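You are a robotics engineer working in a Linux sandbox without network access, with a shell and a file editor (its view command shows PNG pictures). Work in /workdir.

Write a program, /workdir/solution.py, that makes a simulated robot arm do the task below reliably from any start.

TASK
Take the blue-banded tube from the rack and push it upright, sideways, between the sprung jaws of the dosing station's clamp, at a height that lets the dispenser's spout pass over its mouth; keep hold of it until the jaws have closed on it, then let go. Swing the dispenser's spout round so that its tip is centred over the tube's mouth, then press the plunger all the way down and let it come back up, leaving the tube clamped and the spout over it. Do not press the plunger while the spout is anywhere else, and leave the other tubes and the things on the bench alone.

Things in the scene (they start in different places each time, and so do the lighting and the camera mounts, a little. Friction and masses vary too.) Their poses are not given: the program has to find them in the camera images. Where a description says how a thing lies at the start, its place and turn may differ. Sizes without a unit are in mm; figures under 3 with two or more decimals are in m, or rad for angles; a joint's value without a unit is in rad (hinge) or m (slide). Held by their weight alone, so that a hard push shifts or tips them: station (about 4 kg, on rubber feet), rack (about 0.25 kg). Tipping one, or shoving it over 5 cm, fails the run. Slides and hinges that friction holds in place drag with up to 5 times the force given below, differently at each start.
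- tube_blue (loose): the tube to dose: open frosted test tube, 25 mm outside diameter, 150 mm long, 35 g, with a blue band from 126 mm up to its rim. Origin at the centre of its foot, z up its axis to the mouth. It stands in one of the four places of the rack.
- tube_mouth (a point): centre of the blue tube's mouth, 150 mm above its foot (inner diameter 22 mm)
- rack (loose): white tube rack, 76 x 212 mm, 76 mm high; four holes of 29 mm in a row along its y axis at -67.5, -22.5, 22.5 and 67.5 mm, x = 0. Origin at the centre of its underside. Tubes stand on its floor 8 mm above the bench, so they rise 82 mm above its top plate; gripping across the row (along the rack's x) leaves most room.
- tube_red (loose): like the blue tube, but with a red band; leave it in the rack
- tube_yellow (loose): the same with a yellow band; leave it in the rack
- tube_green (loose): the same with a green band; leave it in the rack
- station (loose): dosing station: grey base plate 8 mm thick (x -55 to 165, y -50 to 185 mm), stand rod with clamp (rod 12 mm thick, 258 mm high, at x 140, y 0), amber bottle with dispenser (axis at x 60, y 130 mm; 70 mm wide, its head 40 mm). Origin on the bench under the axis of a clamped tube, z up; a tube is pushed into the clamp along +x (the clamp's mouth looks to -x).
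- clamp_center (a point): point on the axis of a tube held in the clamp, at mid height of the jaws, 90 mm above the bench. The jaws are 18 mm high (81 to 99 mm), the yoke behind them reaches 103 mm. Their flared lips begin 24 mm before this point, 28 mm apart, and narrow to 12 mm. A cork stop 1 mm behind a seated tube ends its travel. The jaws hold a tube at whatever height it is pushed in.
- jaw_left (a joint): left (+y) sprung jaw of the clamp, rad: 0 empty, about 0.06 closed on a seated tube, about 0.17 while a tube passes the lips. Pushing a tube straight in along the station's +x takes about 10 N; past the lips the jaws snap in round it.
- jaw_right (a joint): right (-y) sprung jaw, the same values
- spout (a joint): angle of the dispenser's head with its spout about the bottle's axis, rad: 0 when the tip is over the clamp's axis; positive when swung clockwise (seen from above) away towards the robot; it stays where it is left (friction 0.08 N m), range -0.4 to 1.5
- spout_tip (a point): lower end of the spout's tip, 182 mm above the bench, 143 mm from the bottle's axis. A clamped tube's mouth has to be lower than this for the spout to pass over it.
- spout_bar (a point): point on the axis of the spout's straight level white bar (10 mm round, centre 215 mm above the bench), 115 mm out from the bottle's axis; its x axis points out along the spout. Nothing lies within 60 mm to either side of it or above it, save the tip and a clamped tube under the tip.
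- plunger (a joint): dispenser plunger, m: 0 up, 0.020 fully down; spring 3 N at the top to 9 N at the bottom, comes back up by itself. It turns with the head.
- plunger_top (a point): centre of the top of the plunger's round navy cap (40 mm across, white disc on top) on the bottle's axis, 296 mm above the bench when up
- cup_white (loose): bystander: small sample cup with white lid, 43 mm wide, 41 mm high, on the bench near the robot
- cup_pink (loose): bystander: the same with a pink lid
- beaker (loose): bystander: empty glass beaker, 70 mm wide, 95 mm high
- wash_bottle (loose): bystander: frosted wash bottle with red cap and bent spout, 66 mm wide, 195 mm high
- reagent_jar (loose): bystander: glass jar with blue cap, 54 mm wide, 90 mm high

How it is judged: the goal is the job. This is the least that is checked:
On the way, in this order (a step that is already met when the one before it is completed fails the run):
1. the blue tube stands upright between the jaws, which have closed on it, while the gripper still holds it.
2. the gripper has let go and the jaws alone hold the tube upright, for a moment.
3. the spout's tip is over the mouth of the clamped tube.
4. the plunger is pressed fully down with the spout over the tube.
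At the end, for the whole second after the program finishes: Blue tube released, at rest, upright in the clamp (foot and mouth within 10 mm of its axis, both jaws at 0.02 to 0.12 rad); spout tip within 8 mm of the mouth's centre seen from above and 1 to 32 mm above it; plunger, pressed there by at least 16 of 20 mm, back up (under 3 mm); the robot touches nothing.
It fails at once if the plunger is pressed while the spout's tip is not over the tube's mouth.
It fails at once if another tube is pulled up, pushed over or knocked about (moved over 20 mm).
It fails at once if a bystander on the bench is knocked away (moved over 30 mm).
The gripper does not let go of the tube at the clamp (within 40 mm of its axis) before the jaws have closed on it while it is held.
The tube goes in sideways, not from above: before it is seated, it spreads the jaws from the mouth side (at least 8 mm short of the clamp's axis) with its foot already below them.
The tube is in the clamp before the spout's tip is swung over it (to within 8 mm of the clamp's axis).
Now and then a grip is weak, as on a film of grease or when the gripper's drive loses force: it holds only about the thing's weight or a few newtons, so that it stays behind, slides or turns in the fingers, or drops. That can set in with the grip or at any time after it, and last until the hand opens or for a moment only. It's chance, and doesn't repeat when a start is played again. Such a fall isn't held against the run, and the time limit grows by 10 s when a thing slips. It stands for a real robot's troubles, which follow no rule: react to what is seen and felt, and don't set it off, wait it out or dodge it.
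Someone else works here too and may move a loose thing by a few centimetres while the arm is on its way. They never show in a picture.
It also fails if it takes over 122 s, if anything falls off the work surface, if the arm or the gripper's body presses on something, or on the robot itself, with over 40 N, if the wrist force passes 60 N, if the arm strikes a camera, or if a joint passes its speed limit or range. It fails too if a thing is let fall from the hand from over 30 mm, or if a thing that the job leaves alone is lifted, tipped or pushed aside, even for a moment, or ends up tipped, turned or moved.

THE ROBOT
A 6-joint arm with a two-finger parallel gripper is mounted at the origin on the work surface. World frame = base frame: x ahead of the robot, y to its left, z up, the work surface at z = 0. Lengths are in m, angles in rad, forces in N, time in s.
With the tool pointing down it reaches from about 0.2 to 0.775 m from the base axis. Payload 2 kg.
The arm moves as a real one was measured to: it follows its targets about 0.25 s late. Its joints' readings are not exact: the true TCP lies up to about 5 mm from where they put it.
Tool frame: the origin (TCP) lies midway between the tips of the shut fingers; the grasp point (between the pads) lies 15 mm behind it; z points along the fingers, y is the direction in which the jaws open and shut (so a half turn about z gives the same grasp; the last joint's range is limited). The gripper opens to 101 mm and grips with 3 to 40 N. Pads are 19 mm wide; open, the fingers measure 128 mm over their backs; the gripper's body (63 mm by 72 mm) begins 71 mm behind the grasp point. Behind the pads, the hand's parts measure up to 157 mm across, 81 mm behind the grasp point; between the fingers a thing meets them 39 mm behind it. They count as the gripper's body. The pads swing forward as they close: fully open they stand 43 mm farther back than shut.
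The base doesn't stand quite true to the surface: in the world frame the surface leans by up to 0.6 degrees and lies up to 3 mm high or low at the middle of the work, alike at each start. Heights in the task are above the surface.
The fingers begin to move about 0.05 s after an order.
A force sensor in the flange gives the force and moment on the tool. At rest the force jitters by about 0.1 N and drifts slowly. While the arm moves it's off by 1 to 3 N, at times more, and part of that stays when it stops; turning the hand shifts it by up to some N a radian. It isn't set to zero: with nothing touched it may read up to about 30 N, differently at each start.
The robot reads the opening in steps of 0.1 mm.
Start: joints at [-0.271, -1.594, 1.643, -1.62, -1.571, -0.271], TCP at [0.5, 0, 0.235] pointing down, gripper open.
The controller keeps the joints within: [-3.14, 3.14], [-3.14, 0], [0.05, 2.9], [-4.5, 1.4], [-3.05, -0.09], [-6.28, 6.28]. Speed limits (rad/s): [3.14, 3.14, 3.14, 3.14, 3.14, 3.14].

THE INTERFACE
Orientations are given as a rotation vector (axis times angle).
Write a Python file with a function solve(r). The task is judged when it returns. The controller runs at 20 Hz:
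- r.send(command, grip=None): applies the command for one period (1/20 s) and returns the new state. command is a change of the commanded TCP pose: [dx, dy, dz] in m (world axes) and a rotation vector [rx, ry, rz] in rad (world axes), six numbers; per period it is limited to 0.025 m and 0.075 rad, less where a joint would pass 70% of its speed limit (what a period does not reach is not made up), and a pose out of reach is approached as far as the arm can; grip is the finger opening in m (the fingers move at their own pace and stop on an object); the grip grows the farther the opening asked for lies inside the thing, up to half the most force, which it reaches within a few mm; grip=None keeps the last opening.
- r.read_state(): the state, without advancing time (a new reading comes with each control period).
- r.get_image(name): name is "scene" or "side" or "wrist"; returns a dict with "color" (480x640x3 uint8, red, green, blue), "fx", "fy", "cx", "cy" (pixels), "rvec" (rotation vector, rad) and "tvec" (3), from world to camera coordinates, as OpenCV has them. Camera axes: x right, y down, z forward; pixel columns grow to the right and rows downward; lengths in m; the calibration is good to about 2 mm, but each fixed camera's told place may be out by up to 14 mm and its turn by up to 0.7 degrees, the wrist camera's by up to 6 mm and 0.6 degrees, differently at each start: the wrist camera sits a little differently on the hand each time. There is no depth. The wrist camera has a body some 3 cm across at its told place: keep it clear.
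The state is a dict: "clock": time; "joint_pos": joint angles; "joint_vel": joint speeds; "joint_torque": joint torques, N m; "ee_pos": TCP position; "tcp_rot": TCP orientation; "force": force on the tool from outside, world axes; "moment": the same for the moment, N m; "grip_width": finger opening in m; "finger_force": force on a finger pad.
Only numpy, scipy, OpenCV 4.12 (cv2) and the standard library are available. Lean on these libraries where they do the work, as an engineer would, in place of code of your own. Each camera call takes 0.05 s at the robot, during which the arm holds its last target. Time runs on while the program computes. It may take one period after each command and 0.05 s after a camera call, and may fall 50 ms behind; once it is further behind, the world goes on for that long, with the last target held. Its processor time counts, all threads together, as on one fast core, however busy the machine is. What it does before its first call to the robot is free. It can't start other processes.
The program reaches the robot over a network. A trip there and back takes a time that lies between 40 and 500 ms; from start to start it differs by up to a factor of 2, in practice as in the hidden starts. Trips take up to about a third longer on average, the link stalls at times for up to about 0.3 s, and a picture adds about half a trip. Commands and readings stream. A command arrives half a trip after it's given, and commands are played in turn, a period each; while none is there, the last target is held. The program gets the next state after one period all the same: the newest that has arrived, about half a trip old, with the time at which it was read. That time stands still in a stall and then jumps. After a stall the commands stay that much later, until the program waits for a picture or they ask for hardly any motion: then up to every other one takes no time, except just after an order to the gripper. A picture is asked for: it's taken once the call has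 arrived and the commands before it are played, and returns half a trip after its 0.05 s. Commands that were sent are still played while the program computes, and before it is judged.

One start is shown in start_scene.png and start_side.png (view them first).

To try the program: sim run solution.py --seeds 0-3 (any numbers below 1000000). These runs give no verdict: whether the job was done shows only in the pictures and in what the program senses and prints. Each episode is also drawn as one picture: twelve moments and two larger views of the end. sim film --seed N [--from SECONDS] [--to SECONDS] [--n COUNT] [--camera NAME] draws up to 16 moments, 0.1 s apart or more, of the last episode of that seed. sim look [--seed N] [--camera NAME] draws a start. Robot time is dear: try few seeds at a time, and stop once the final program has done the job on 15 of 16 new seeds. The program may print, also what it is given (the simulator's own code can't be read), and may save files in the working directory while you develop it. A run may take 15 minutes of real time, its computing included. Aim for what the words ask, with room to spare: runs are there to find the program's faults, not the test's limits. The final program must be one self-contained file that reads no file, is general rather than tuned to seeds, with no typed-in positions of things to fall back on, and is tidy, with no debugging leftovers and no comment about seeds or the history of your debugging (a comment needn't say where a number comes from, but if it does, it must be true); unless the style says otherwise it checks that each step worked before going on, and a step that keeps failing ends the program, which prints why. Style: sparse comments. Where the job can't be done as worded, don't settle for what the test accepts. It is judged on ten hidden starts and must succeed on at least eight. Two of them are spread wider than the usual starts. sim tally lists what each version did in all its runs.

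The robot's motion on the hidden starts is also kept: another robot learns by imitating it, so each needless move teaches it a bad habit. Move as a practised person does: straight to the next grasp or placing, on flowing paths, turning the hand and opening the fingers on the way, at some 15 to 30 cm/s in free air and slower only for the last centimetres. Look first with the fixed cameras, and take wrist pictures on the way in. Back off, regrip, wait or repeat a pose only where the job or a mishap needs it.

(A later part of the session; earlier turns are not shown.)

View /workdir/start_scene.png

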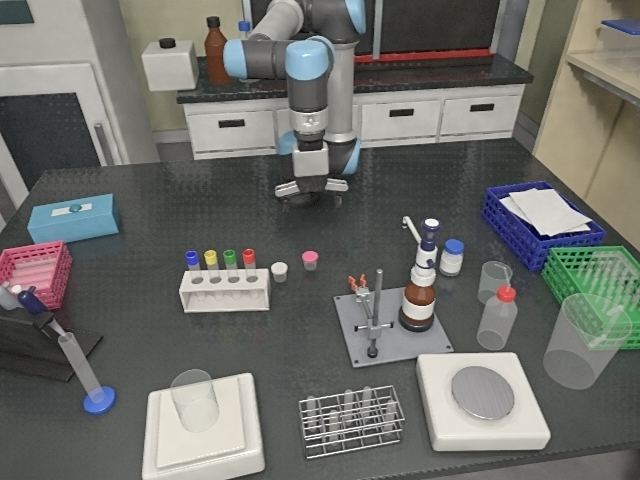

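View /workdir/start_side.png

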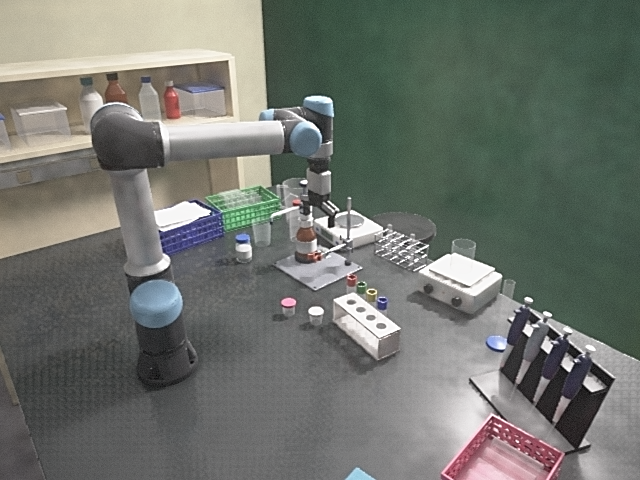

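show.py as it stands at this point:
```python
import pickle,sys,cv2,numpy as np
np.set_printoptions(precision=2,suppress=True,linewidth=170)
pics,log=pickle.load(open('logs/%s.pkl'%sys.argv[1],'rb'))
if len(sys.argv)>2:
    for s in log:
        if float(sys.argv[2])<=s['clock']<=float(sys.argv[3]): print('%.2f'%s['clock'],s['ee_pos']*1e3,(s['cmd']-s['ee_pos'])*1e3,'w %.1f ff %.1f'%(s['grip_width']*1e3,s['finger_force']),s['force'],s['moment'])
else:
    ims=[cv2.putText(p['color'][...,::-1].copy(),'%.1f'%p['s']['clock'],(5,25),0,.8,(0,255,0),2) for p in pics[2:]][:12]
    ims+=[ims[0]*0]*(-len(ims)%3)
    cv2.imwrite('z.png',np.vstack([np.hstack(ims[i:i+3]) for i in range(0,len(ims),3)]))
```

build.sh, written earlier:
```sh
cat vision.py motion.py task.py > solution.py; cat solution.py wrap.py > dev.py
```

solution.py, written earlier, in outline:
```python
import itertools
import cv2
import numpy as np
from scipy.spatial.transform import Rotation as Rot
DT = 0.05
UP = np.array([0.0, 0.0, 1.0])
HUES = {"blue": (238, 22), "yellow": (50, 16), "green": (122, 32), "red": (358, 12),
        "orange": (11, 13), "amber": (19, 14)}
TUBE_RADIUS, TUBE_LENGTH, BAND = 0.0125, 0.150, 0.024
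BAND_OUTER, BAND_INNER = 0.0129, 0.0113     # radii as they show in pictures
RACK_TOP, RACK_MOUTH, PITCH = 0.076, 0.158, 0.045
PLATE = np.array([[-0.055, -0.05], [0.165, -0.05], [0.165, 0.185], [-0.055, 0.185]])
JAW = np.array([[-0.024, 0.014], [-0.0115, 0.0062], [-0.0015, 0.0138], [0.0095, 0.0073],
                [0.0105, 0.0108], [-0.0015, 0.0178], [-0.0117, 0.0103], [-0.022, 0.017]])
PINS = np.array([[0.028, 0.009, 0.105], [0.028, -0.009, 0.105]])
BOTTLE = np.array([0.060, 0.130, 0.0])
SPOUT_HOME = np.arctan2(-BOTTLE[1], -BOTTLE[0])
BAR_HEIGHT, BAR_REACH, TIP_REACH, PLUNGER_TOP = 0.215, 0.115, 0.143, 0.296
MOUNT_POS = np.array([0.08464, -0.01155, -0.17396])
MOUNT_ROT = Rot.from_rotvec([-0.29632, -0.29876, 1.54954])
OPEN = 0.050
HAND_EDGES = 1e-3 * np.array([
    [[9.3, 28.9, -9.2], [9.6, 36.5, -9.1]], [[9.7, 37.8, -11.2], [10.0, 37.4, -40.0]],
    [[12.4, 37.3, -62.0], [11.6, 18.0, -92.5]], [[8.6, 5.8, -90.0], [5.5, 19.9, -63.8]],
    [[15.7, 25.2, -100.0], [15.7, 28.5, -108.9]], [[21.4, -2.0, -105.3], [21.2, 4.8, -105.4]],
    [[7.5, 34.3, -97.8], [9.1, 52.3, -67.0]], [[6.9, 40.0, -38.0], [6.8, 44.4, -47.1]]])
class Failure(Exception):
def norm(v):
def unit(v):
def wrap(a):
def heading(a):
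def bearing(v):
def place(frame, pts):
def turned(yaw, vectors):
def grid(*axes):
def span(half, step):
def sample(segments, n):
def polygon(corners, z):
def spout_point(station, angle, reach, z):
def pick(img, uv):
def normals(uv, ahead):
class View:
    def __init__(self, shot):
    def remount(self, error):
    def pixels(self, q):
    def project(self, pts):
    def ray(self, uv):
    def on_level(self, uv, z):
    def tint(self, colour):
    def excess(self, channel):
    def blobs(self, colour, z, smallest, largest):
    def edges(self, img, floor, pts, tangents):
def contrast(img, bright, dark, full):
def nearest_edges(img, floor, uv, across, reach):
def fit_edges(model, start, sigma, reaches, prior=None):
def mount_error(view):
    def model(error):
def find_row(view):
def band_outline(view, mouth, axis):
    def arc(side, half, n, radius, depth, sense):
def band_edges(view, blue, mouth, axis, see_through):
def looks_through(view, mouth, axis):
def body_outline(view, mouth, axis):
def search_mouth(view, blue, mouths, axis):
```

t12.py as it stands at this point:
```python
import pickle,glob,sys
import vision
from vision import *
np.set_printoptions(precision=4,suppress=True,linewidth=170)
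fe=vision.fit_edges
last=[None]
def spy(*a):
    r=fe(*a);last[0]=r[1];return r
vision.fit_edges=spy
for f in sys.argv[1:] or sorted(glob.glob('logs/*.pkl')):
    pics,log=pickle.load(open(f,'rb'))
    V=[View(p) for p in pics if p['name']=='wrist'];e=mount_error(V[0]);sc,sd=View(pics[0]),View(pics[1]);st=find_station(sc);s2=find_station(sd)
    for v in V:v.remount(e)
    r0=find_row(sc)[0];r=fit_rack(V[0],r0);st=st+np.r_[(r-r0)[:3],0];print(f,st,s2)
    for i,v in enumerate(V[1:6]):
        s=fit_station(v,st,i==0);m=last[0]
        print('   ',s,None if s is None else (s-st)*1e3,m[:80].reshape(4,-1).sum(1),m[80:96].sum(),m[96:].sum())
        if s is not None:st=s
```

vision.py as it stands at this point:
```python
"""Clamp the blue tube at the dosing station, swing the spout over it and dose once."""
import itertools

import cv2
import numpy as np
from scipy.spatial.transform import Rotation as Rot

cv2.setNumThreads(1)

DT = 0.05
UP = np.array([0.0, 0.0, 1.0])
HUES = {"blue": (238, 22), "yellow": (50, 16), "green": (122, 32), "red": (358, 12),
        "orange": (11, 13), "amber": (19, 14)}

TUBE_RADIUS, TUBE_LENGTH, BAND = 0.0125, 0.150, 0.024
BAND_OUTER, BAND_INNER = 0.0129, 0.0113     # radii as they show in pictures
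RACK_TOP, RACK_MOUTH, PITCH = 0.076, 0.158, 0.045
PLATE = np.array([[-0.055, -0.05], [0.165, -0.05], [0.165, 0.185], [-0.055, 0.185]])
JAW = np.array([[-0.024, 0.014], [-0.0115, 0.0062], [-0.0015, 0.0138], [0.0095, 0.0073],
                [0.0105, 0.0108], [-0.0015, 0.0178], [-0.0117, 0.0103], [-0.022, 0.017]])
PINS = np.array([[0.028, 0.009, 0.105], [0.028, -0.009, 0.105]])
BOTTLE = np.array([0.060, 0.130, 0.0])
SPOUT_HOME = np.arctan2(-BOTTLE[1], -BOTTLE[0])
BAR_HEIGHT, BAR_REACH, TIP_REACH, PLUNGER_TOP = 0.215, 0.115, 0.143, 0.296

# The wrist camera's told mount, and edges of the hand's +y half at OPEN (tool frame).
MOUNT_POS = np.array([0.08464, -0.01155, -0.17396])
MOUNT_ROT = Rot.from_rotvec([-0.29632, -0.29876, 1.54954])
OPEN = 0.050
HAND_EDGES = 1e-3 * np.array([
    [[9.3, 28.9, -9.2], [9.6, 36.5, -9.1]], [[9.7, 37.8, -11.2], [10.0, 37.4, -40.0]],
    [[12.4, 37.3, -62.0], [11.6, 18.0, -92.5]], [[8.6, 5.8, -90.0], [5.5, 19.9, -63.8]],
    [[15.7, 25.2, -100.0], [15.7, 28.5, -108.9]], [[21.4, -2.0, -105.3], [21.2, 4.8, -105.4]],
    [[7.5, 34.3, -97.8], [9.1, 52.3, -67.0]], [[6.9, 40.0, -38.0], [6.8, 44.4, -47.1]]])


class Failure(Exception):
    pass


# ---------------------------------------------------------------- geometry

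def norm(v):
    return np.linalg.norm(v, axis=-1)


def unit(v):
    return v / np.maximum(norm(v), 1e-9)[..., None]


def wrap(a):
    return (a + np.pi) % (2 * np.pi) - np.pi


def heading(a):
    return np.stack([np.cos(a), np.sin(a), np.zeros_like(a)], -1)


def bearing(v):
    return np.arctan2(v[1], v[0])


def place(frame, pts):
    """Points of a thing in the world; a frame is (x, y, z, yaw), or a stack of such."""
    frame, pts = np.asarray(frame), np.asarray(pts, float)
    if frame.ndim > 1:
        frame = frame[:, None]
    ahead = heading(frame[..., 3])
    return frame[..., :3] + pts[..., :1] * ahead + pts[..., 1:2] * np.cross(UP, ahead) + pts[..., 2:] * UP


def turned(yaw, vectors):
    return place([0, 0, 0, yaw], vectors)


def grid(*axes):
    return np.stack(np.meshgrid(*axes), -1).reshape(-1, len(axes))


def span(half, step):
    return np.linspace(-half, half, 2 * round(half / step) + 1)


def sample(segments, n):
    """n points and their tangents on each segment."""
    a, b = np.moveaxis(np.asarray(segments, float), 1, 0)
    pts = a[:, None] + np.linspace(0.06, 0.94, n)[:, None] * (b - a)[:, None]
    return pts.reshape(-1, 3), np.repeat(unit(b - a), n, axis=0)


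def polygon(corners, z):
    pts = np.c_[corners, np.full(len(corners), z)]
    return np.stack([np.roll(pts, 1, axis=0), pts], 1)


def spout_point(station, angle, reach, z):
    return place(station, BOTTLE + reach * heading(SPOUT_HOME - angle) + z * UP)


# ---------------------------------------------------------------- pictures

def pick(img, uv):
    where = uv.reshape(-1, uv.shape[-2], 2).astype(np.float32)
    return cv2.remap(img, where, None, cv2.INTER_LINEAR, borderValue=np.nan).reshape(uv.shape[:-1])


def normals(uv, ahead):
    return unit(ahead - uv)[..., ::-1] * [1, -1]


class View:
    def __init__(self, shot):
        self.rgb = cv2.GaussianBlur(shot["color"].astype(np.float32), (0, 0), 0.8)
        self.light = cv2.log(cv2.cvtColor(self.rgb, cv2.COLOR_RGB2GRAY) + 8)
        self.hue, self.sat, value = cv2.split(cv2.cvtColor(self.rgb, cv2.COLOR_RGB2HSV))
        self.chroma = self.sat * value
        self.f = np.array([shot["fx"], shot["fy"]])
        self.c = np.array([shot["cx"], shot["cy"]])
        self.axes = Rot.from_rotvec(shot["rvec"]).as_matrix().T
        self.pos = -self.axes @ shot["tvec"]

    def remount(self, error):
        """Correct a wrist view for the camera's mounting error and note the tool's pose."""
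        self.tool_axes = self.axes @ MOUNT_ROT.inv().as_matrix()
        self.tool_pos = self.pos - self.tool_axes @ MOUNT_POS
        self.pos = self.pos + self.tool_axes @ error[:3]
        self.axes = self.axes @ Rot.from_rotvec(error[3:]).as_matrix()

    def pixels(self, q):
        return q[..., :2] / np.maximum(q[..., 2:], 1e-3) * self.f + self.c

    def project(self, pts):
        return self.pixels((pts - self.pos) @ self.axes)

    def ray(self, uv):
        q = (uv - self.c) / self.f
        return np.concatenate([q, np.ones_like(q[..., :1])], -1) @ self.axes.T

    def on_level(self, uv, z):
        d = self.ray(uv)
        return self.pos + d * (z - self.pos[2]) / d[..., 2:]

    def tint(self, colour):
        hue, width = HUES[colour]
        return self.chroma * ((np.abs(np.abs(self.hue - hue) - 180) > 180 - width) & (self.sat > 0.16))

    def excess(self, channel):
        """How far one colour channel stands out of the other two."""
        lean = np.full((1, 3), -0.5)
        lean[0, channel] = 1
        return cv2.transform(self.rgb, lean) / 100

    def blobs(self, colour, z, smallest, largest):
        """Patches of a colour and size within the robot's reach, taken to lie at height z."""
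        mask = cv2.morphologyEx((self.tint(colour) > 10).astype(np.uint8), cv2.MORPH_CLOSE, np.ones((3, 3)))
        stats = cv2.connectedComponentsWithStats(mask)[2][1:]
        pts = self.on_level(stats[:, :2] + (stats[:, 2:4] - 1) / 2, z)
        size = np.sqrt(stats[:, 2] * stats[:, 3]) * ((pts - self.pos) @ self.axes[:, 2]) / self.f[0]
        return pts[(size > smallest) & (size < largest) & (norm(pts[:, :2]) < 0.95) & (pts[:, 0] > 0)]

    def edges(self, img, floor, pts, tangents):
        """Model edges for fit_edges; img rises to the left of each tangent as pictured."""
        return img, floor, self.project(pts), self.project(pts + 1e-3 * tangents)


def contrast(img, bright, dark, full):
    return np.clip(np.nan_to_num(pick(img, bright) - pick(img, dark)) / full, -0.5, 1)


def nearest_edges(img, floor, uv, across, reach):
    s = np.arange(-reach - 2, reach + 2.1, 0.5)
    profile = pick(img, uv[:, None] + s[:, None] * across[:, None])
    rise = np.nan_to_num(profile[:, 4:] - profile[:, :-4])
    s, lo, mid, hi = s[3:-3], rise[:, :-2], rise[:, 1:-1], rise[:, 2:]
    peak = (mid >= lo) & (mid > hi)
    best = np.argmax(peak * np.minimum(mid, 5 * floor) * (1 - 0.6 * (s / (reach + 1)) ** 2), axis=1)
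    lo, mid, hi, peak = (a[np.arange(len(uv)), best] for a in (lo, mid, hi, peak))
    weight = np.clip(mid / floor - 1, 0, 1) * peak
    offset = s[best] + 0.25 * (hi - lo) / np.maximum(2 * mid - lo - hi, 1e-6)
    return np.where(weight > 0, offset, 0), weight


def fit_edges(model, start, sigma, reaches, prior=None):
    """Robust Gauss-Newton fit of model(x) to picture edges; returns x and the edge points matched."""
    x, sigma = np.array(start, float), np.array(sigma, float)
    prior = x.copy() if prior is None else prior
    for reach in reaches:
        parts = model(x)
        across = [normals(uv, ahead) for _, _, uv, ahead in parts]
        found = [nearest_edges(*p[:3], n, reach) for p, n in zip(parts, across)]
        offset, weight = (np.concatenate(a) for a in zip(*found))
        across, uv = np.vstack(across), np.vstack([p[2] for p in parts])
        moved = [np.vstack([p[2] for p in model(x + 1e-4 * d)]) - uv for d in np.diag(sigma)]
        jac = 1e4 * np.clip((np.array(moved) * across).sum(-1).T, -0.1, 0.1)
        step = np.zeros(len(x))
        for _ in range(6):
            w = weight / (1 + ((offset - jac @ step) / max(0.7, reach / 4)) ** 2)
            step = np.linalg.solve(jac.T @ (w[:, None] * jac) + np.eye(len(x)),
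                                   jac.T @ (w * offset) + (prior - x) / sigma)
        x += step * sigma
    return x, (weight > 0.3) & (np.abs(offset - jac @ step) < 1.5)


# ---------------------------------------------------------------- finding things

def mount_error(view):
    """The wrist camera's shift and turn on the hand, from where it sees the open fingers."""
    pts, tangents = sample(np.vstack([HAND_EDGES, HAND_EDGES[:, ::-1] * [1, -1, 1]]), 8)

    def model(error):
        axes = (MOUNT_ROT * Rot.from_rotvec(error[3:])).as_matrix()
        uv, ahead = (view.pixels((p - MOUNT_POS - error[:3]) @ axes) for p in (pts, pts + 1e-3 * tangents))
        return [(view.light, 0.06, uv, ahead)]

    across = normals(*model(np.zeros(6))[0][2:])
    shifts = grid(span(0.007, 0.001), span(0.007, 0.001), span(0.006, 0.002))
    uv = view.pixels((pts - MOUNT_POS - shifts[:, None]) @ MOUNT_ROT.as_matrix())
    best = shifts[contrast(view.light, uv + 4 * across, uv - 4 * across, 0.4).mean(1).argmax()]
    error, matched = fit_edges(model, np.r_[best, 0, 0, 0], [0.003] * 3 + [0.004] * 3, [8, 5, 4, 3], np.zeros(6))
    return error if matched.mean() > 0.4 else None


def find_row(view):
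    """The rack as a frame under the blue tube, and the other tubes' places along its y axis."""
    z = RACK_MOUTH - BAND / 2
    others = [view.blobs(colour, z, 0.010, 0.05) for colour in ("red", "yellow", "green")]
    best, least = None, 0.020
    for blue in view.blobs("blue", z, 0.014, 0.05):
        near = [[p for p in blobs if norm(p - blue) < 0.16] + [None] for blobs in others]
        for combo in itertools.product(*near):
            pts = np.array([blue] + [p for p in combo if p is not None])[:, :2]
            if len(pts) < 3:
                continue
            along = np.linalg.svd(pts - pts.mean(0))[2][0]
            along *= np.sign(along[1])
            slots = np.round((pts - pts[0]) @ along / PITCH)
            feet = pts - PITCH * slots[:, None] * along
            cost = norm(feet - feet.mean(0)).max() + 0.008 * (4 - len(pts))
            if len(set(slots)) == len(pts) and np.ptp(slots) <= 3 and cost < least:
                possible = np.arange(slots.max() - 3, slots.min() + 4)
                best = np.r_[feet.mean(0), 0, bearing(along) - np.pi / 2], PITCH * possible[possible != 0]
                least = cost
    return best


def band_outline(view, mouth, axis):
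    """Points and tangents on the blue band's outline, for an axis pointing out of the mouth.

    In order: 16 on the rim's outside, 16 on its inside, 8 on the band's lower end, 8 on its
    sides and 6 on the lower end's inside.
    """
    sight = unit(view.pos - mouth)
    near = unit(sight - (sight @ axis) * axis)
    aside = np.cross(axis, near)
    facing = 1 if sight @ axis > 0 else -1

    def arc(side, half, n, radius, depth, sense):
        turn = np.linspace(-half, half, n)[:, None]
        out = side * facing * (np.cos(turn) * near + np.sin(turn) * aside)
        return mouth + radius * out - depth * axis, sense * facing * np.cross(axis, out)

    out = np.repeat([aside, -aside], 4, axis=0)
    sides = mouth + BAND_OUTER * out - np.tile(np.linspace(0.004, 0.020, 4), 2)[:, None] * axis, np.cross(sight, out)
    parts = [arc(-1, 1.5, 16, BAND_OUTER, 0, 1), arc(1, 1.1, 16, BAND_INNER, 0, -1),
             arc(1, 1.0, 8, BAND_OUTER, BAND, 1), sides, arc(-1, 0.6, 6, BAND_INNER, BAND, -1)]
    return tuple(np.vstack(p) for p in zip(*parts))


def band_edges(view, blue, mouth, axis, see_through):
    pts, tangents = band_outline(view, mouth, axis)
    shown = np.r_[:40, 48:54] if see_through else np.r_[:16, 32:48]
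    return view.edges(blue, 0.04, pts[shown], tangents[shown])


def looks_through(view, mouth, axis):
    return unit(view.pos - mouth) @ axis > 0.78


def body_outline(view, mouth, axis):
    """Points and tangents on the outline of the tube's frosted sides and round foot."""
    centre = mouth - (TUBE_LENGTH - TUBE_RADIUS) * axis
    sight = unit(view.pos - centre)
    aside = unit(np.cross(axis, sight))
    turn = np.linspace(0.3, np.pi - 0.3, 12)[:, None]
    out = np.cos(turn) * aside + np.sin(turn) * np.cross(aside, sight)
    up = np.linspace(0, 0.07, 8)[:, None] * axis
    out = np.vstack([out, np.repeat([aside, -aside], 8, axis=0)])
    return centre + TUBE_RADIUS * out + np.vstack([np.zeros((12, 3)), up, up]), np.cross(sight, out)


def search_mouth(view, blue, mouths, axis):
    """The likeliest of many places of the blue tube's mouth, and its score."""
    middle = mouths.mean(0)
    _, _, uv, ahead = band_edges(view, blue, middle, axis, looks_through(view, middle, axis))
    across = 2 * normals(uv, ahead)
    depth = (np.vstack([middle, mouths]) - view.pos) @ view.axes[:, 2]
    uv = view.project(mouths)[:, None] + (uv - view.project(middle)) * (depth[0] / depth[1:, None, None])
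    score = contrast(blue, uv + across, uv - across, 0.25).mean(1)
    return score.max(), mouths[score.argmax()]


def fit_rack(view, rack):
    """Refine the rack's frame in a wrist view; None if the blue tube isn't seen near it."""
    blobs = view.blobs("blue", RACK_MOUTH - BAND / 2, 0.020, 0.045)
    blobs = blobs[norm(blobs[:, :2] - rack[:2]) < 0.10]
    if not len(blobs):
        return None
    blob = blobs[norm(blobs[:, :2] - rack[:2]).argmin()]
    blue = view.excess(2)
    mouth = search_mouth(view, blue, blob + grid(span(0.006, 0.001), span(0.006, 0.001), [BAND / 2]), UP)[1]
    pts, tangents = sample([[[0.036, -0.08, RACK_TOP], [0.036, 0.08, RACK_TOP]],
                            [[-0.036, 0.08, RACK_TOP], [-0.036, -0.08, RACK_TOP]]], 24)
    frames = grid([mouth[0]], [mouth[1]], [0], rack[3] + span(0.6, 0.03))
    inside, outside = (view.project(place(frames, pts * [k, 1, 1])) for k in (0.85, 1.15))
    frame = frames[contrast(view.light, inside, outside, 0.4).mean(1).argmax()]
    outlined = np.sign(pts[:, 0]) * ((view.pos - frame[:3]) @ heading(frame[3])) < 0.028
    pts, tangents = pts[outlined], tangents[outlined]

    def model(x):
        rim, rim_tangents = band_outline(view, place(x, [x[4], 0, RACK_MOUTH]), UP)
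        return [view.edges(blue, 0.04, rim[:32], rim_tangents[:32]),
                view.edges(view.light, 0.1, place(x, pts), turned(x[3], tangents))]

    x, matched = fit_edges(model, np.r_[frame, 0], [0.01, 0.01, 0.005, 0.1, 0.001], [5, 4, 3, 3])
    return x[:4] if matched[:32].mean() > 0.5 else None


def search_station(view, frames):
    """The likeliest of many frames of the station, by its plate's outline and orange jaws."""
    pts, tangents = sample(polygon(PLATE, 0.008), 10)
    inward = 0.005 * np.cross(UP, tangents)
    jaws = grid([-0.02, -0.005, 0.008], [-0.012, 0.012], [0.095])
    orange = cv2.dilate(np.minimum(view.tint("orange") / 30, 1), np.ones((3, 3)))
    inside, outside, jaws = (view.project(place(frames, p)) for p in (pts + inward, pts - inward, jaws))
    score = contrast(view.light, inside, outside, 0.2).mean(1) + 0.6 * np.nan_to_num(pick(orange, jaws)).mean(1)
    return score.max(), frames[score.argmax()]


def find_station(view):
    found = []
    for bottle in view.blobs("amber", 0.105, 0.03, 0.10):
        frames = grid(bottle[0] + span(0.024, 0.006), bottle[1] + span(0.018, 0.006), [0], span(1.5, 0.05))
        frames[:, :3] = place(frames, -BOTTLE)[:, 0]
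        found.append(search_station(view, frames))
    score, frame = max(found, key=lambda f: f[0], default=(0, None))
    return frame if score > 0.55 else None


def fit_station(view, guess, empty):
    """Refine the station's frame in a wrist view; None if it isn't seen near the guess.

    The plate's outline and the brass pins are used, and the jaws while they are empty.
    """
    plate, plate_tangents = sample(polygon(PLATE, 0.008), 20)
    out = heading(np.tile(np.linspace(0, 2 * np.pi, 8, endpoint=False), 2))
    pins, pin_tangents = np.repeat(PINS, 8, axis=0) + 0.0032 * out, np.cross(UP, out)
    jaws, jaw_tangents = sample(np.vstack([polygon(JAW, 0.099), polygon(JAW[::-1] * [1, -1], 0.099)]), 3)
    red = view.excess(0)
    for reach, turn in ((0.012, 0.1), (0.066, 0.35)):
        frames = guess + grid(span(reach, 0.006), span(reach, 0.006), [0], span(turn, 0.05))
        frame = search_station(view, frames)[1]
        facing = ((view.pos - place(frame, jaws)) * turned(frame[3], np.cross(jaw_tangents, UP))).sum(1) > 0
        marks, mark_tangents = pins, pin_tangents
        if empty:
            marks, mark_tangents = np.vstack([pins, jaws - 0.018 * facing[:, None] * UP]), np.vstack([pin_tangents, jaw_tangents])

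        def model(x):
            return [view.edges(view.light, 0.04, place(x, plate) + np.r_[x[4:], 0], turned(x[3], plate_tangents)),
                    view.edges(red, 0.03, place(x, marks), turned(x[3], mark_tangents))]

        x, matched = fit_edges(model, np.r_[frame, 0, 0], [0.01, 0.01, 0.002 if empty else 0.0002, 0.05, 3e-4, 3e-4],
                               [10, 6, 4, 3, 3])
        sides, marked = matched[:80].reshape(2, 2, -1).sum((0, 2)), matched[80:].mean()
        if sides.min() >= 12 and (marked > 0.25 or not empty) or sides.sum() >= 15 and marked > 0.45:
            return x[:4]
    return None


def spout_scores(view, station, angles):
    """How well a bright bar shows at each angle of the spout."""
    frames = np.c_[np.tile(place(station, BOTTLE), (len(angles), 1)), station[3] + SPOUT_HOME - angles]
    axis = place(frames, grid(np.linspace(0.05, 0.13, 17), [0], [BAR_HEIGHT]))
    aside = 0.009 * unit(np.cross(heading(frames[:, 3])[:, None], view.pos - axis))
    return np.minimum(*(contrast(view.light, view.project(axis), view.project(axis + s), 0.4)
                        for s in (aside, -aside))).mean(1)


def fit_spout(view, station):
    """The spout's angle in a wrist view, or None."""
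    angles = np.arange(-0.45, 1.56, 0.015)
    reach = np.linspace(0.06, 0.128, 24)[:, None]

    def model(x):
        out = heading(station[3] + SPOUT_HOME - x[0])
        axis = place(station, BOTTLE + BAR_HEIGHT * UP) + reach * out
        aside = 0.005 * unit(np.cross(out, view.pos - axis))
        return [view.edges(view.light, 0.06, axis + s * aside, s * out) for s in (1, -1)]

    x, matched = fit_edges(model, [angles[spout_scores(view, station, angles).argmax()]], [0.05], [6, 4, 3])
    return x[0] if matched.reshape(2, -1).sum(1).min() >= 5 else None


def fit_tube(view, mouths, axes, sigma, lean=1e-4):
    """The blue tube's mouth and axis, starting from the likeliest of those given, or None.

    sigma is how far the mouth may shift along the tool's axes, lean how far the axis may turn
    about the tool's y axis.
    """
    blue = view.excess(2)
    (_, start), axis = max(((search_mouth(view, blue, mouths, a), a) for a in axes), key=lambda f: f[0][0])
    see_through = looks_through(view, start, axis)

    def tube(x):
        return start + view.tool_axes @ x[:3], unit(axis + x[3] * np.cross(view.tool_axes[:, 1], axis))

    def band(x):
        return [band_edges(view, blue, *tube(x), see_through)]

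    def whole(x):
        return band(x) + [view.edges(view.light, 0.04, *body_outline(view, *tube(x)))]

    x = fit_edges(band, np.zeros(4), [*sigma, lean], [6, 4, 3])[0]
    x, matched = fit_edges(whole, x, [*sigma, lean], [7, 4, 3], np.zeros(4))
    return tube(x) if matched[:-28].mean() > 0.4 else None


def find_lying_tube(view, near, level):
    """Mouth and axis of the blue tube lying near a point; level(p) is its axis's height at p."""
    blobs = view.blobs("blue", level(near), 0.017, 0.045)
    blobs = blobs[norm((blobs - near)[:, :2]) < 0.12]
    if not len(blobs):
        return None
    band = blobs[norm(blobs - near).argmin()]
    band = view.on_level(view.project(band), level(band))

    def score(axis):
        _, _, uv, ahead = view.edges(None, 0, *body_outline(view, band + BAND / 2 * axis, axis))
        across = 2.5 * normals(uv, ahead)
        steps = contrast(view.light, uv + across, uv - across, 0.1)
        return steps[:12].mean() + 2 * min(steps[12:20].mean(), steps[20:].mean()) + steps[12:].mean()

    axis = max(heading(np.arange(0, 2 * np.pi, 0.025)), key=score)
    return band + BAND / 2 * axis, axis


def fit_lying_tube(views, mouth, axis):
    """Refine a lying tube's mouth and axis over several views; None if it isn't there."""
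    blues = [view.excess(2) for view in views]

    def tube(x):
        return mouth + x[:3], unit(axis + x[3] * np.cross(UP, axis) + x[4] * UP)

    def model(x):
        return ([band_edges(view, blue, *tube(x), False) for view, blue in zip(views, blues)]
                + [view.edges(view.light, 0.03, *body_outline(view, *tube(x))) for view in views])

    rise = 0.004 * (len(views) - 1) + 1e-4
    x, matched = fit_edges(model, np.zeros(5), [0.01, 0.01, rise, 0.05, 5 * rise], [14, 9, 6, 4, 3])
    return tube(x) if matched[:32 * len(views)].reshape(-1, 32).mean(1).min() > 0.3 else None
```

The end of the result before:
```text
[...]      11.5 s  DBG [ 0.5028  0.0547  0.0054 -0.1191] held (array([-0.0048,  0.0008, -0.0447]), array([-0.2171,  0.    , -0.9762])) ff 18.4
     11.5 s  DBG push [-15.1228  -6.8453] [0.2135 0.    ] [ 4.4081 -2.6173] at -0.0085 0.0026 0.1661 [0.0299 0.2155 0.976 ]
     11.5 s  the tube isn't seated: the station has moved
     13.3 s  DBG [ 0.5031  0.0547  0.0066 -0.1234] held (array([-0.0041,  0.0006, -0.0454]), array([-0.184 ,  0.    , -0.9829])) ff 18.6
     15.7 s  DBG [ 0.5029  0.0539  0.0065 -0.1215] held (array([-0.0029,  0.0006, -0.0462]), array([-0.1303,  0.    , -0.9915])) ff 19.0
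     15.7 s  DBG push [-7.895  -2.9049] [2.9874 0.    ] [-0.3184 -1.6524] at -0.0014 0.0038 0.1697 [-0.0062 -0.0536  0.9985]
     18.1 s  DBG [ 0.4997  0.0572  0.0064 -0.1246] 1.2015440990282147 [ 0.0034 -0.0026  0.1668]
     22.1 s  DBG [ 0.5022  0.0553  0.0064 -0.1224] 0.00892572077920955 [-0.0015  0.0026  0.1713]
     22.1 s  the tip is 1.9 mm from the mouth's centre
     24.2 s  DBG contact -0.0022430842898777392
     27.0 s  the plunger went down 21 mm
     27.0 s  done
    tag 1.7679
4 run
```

```bash
cd /workdir; python3 show.py 1.7828 4.8 7.2 | cut -c1-140; python3 show.py 1.7828
```

View /workdir/z.png

```text
4.86 [ 414.61 -253.74  122.95] [ 0.01 -0.02 -4.26] w 50.0 ff 0.0 [ -2.79  -5.21 -17.3 ] [-0.07 -0.26  0.1 ]
4.93 [ 414.62 -253.76  121.09] [-0.01  0.   -2.41] w 50.0 ff 0.0 [ -3.65  -5.18 -16.96] [-0.06 -0.26  0.08]
4.97 [ 414.62 -253.76  120.59] [-0.    0.01 -1.9 ] w 50.0 ff 0.0 [ -3.49  -5.3  -16.9 ] [-0.05 -0.27  0.1 ]
5.03 [ 414.62 -253.75  119.89] [-0.01 -0.   -1.21] w 50.0 ff 0.0 [ -3.1   -4.87 -17.3 ] [-0.06 -0.26  0.08]
5.08 [ 414.63 -253.73  119.49] [-0.01 -0.02 -0.8 ] w 50.0 ff 0.0 [ -3.31  -4.78 -17.  ] [-0.06 -0.26  0.09]
5.12 [ 414.63 -253.78  119.27] [-0.01  0.03 -0.59] w 50.0 ff 0.0 [ -3.4   -5.27 -17.17] [-0.07 -0.26  0.08]
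5.17 [ 414.64 -253.78  119.08] [-0.02  0.03 -0.39] w 44.9 ff 0.0 [ -3.27  -4.94 -17.12] [-0.06 -0.25  0.08]
5.21 [ 414.61 -253.76  118.96] [ 0.01  0.   -0.27] w 40.8 ff 0.0 [ -3.48  -5.32 -16.78] [-0.08 -0.27  0.1 ]
5.28 [ 414.62 -253.77  118.85] [-0.    0.02 -0.16] w 31.2 ff 0.0 [ -3.55  -5.26 -16.56] [-0.06 -0.26  0.09]
5.31 [ 414.62 -253.8   118.84] [-0.    0.05 -0.15] w 28.1 ff 0.0 [ -3.42  -4.87 -16.86] [-0.06 -0.26  0.09]
5.38 [ 414.71 -253.87  118.96] [-0.1   0.12 -0.28] w 24.3 ff 17.3 [ -4.33  -4.59 -14.1 ] [ 0.01 -0.11  0.08]
5.41 [ 414.69 -253.87  118.92] [-0.08  0.12  0.69] w 24.3 ff 17.3 [ -4.18  -4.53 -13.58] [ 0.01 -0.13  0.08]
5.47 [ 414.72 -253.87  118.93] [-0.1   0.11  3.21] w 24.3 ff 17.3 [ -4.14  -4.71 -13.5 ] [ 0.05 -0.1   0.11]
5.52 [ 414.71 -253.87  118.92] [-0.1   0.11  7.51] w 24.3 ff 17.3 [ -4.39  -4.61 -13.2 ] [ 0.04 -0.11  0.07]
5.58 [ 414.68 -253.82  118.84] [-0.06  0.07 13.61] w 24.7 ff 7.3 [ -4.01  -4.85 -16.5 ] [-0.07 -0.29  0.09]
5.62 [ 414.63 -253.77  118.73] [-0.01  0.02 21.46] w 24.9 ff 1.7 [ -3.77  -5.04 -16.33] [-0.08 -0.29  0.11]
5.68 [ 414.65 -253.78  118.73] [-0.03  0.03 30.92] w 24.9 ff 1.1 [ -3.81  -5.21 -16.3 ] [-0.08 -0.28  0.09]
5.72 [ 414.64 -253.79  118.76] [-0.02  0.04 42.07] w 24.9 ff 1.1 [ -3.81  -5.08 -16.47] [-0.08 -0.29  0.1 ]
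5.78 [ 414.58 -253.71  118.88] [ 0.04 -0.05 54.31] w 24.9 ff 1.1 [ -3.66  -5.26 -16.58] [-0.04 -0.29  0.09]
5.83 [ 414.58 -253.7   119.52] [ 0.04 -0.05 66.06] w 24.9 ff 1.1 [ -3.64  -5.3  -16.63] [-0.08 -0.29  0.09]
5.88 [ 414.56 -253.7   120.89] [ 0.05 -0.05 77.08] w 24.9 ff 1.1 [ -3.48  -5.46 -17.42] [-0.09 -0.29  0.1 ]
5.92 [ 414.56 -253.68  123.26] [ 0.06 -0.08 86.77] w 24.9 ff 1.1 [ -4.25  -5.61 -17.79] [-0.07 -0.33  0.08]
5.97 [ 414.56 -253.71  126.21] [ 0.05 -0.05 94.27] w 24.9 ff 1.1 [ -3.82  -4.61 -18.29] [-0.08 -0.32  0.08]
6.03 [ 414.61 -253.75  131.88] [-0.87  0.79 97.2 ] w 24.9 ff 1.0 [ -3.01  -4.76 -18.15] [-0.05 -0.28  0.09]
6.08 [ 414.68 -253.84  138.35] [-3.5   3.22 96.91] w 24.9 ff 0.9 [ -4.19  -4.7  -17.73] [-0.07 -0.3   0.08]
6.12 [ 414.82 -253.99  146.24] [-8.01  7.38 92.92] w 24.9 ff 1.0 [ -3.5   -5.36 -18.07] [-0.07 -0.27  0.1 ]
6.17 [ 414.93 -254.11  153.76] [-14.23  13.08  86.87] w 24.8 ff 1.0 [ -3.59  -5.2  -18.09] [-0.06 -0.26  0.09]
6.22 [ 415.15 -254.3   165.47] [-21.89  20.1   75.22] w 24.4 ff 0.0 [ -3.45  -4.92 -18.02] [-0.07 -0.28  0.08]
6.28 [ 415.26 -254.47  176.15] [-29.96  28.27  64.53] w 16.3 ff 0.0 [ -3.23  -6.52 -18.24] [-0.07 -0.28  0.11]
6.33 [ 415.36 -254.58  187.04] [-29.61  27.94  53.09] w 15.0 ff 0.0 [ -3.55  -4.86 -17.81] [-0.06 -0.3   0.1 ]
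6.37 [ 415.28 -254.53  195.87] [-28.35  26.79  42.86] w 15.0 ff 0.0 [ -3.33  -3.85 -17.5 ] [-0.09 -0.31  0.08]
6.42 [ 414.58 -253.91  207.33] [-25.62  24.26  28.98] w 15.0 ff 0.0 [ -2.84  -5.97 -17.42] [-0.12 -0.34  0.11]
6.47 [ 413.12 -252.56  215.83] [-21.3   20.23  17.08] w 15.0 ff 0.0 [ -2.55  -5.33 -17.14] [-0.14 -0.36  0.1 ]
6.51 [ 411.55 -251.13  220.62] [-16.07  15.36   7.91] w 15.0 ff 0.0 [ -2.86  -6.25 -16.36] [-0.14 -0.36  0.1 ]
6.56 [ 408.21 -248.07  226.5 ] [-8.25  8.09 -3.32] w 15.0 ff 0.0 [ -2.11  -6.18 -17.55] [-0.15 -0.37  0.1 ]
6.62 [ 402.2  -242.43  231.99] [  2.23  -1.76 -14.15] w 19.0 ff 0.0 [ -3.58  -5.75 -16.68] [-0.05 -0.24  0.1 ]
6.67 [ 397.97 -238.4   234.82] [ 10.13  -9.23 -21.35] w 25.3 ff 0.0 [ -3.71  -5.14 -17.62] [-0.01 -0.18  0.09]
6.71 [ 395.73 -236.2   236.01] [ 15.22 -14.12 -25.95] w 29.5 ff 0.0 [ -2.6   -4.8  -17.87] [ 0.02 -0.18  0.08]
6.78 [ 392.83 -233.39  237.01] [ 20.15 -18.83 -29.37] w 38.0 ff 0.0 [ -3.31  -4.69 -16.92] [ 0.03 -0.18  0.11]
6.83 [ 392.08 -232.63  236.52] [ 22.07 -20.69 -30.28] w 44.4 ff 0.0 [ -3.41  -4.85 -16.  ] [ 0.02 -0.18  0.1 ]
6.88 [ 392.49 -232.9   235.08] [ 22.12 -20.86 -29.4 ] w 49.6 ff 0.0 [ -3.43  -4.58 -15.63] [ 0.   -0.19  0.09]
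```

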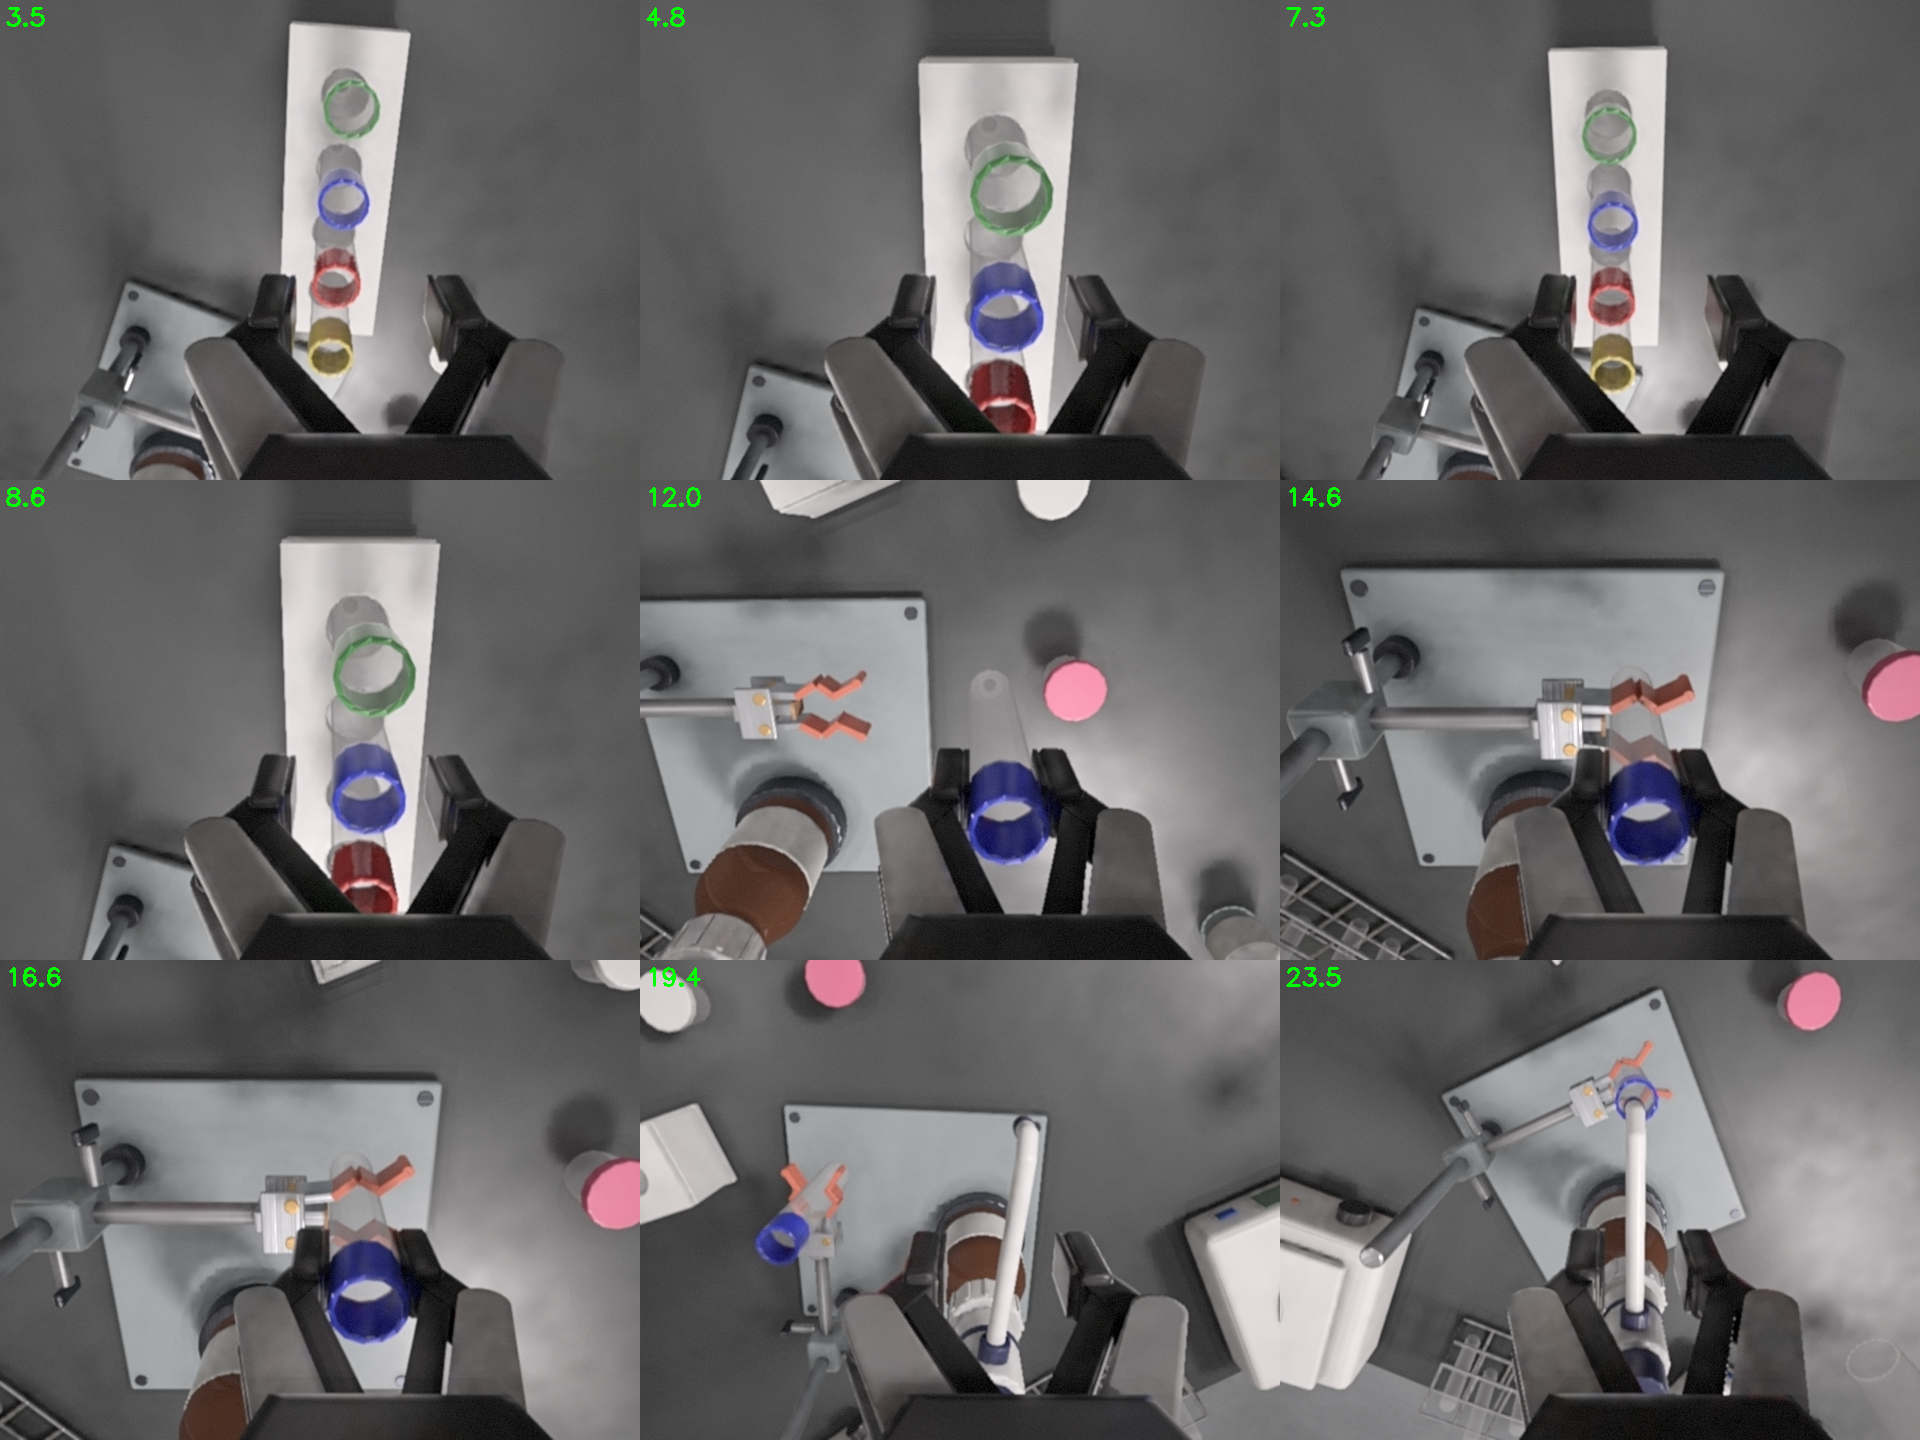

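```bash
cd /workdir; cat > t13.py <<'E'
import pickle,glob,sys,time
import solution as S
from solution import *
np.set_printoptions(precision=4,suppress=True,linewidth=170)
class J(Job):
    def __init__(s): s.held=np.array([0,0,-.045]),np.array([0,0,-1.])
for f in sys.argv[1:] or sorted(glob.glob('logs/*.pkl')):
    pics,log=pickle.load(open(f,'rb'))
    W=[p for p in pics if p['name']=='wrist'];e=mount_error(View(W[0]))
    for p in W:
        if .023<p['s']['grip_width']<.026 and p['s']['finger_force']>.5:
            v=View(p);v.remount(e);t=time.time();h=J().tube_in_hand(v);print(f,round(p['s']['clock'],1),h and (h[0]*1e3,h[1][0].round(3)),round(time.time()-t,3))
E
python3 - <<'E'
s=open('/workdir/vision.py').read()
a=s.index("def fit_tube");b=s.index("def find_lying_tube")
s=s[:a]+'''def fit_tube(view, mouths, axes, sigma, lean=1e-4):
    """The blue tube's mouth and axis, or None; the axes are tried in turn until one fits well.

    sigma is how far the mouth may shift along the tool's axes, lean how far the axis may turn
    about the tool's y axis.
    """
    blue = view.excess(2)
    best, most = None, 0.4
    for axis in axes:
        start = search_mouth(view, blue, mouths, axis)
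        see_through = looks_through(view, start, axis)

        def tube(x):
            return start + view.tool_axes @ x[:3], unit(axis + x[3] * np.cross(view.tool_axes[:, 1], axis))

        def band(x):
            return [band_edges(view, blue, *tube(x), see_through)]

        def whole(x):
            return band(x) + [view.edges(view.light, 0.04, *body_outline(view, *tube(x)))]

        x = fit_edges(band, np.zeros(4), [*sigma, lean], [6, 4, 3])[0]
        x, matched = fit_edges(whole, x, [*sigma, lean], [7, 4, 3], np.zeros(4))
        if matched[:-28].mean() > most:
            best, most = tube(x), matched[:-28].mean() + 0.1
        print('   ',axis,tube(x)[1]@view.tool_axes,matched[:-28].mean().round(2),matched[-28:].mean().round(2))
    return best


'''+s[b:]
s=s.replace("return score.max(), mouths[score.argmax()]","return mouths[score.argmax()]").replace("[BAND / 2]), UP)[1]","[BAND / 2]), UP)").replace("tube's mouth, and its score.","tube's mouth.")
open('/workdir/vision.py','w').write(s)
E
sh build.sh; python3 t13.py logs/1.7828.pkl logs/1.7912.pkl logs/1.7679.pkl
```

```text
    [ 0.0005 -0.0002  1.    ] [-0.0219  0.     -0.9998] 0.87 0.39
    [-0.1485 -0.1977  0.9689] [-0.0224  0.     -0.9997] 0.87 0.43
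    [0.1494 0.1974 0.9689] [-0.1456  0.     -0.9893] 0.88 0.04
logs/1.7828.pkl 12.0 (array([ -0.1121,   0.4217, -46.386 ]), np.float64(-0.022)) 0.055
    [-0.0847 -0.1169  0.9895] [-0.0186 -0.     -0.9998] 0.85 0.21
    [-0.2272 -0.3103  0.9231] [ 0.0139 -0.     -0.9999] 0.83 0.11
    [0.0631 0.0839 0.9945] [-0.0714 -0.     -0.9974] 0.94 0.07
logs/1.7828.pkl 14.6 (array([ -1.2891,   0.5065, -45.2703]), np.float64(-0.019)) 0.054
    [-0.0014 -0.0035  1.    ] [ 0.0006  0.     -1.    ] 0.87 0.04
    [-0.1473 -0.2033  0.968 ] [ 0.0461  0.     -0.9989] 0.8 0.11
    [0.1445 0.1964 0.9698] [-0.0635  0.     -0.998 ] 0.91 0.07
logs/1.7828.pkl 16.6 (array([  0.0794,   0.5037, -46.0499]), np.float64(0.001)) 0.051
    [ 0.0004 -0.0002  1.    ] [-0.015   0.     -0.9999] 0.74 0.79
    [ 0.048  -0.243   0.9688] [-0.0153  0.     -0.9999] 0.78 0.68
    [-0.0472  0.2426  0.969 ] [-0.1146  0.     -0.9934] 0.94 0.07
logs/1.7912.pkl 8.1 (array([ -2.172 ,   0.5687, -44.3613]), np.float64(-0.115)) 0.052
    [ 0.024  -0.111   0.9935] [-0.007  0.    -1.   ] 0.78 0.14
    [ 0.0713 -0.3486  0.9345] [ 0.033   0.     -0.9995] 0.83 0.14
    [-0.0248  0.1335  0.9907] [-0.0805  0.     -0.9968] 0.88 0.14
logs/1.7912.pkl 10.5 (array([  0.3811,   0.161 , -46.6328]), np.float64(-0.007)) 0.053
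    [ 0.0295 -0.1357  0.9903] [-0.0132  0.     -0.9999] 0.8 0.14
    [ 0.0782 -0.3714  0.9252] [ 0.0299  0.     -0.9996] 0.83 0.18
    [-0.021   0.1085  0.9939] [-0.0732  0.     -0.9973] 0.91 0.18
logs/1.7912.pkl 11.5 (array([ -1.2802,   0.2972, -45.215 ]), np.float64(-0.073)) 0.052
    [ 0.0004 -0.0001  1.    ] [-0.0235  0.     -0.9997] 0.87 0.36
    [-0.0365 -0.2447  0.9689] [ 0.0019 -0.     -1.    ] 0.85 0.07
    [0.0372 0.2446 0.9689] [-0.027   0.     -0.9996] 0.91 0.39
logs/1.7679.pkl 8.4 (array([ -0.3269,   0.6097, -47.1357]), np.float64(-0.024)) 0.053
    [-0.0011  0.0007  1.    ] [-0.0525  0.     -0.9986] 0.78 0.04
    [-0.0363 -0.2442  0.969 ] [-0.0483 -0.     -0.9988] 0.78 0.07
    [0.0343 0.2455 0.9688] [-0.2029  0.     -0.9792] 0.84 0.04
logs/1.7679.pkl 11.5 (array([ -3.4219,   1.032 , -44.3964]), np.float64(-0.052)) 0.056
    [-0.0178 -0.1623  0.9866] [-0.1077  0.     -0.9942] 0.8 0.46
    [-0.0477 -0.3995  0.9155] [-0.0711  0.     -0.9975] 0.76 0.25
    [0.0132 0.0849 0.9963] [-0.1889  0.     -0.982 ] 0.81 0.25
logs/1.7679.pkl 13.3 (array([ -2.2336,   0.5479, -46.6181]), np.float64(-0.108)) 0.052
    [-0.0221 -0.1823  0.983 ] [-0.0764  0.     -0.9971] 0.8 0.18
    [-0.0514 -0.418   0.907 ] [-0.067   0.     -0.9978] 0.83 0.18
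    [0.0085 0.0647 0.9979] [-0.1529  0.     -0.9882] 0.84 0.11
logs/1.7679.pkl 15.7 (array([ -3.8938,   0.8375, -44.4022]), np.float64(-0.076)) 0.052
```

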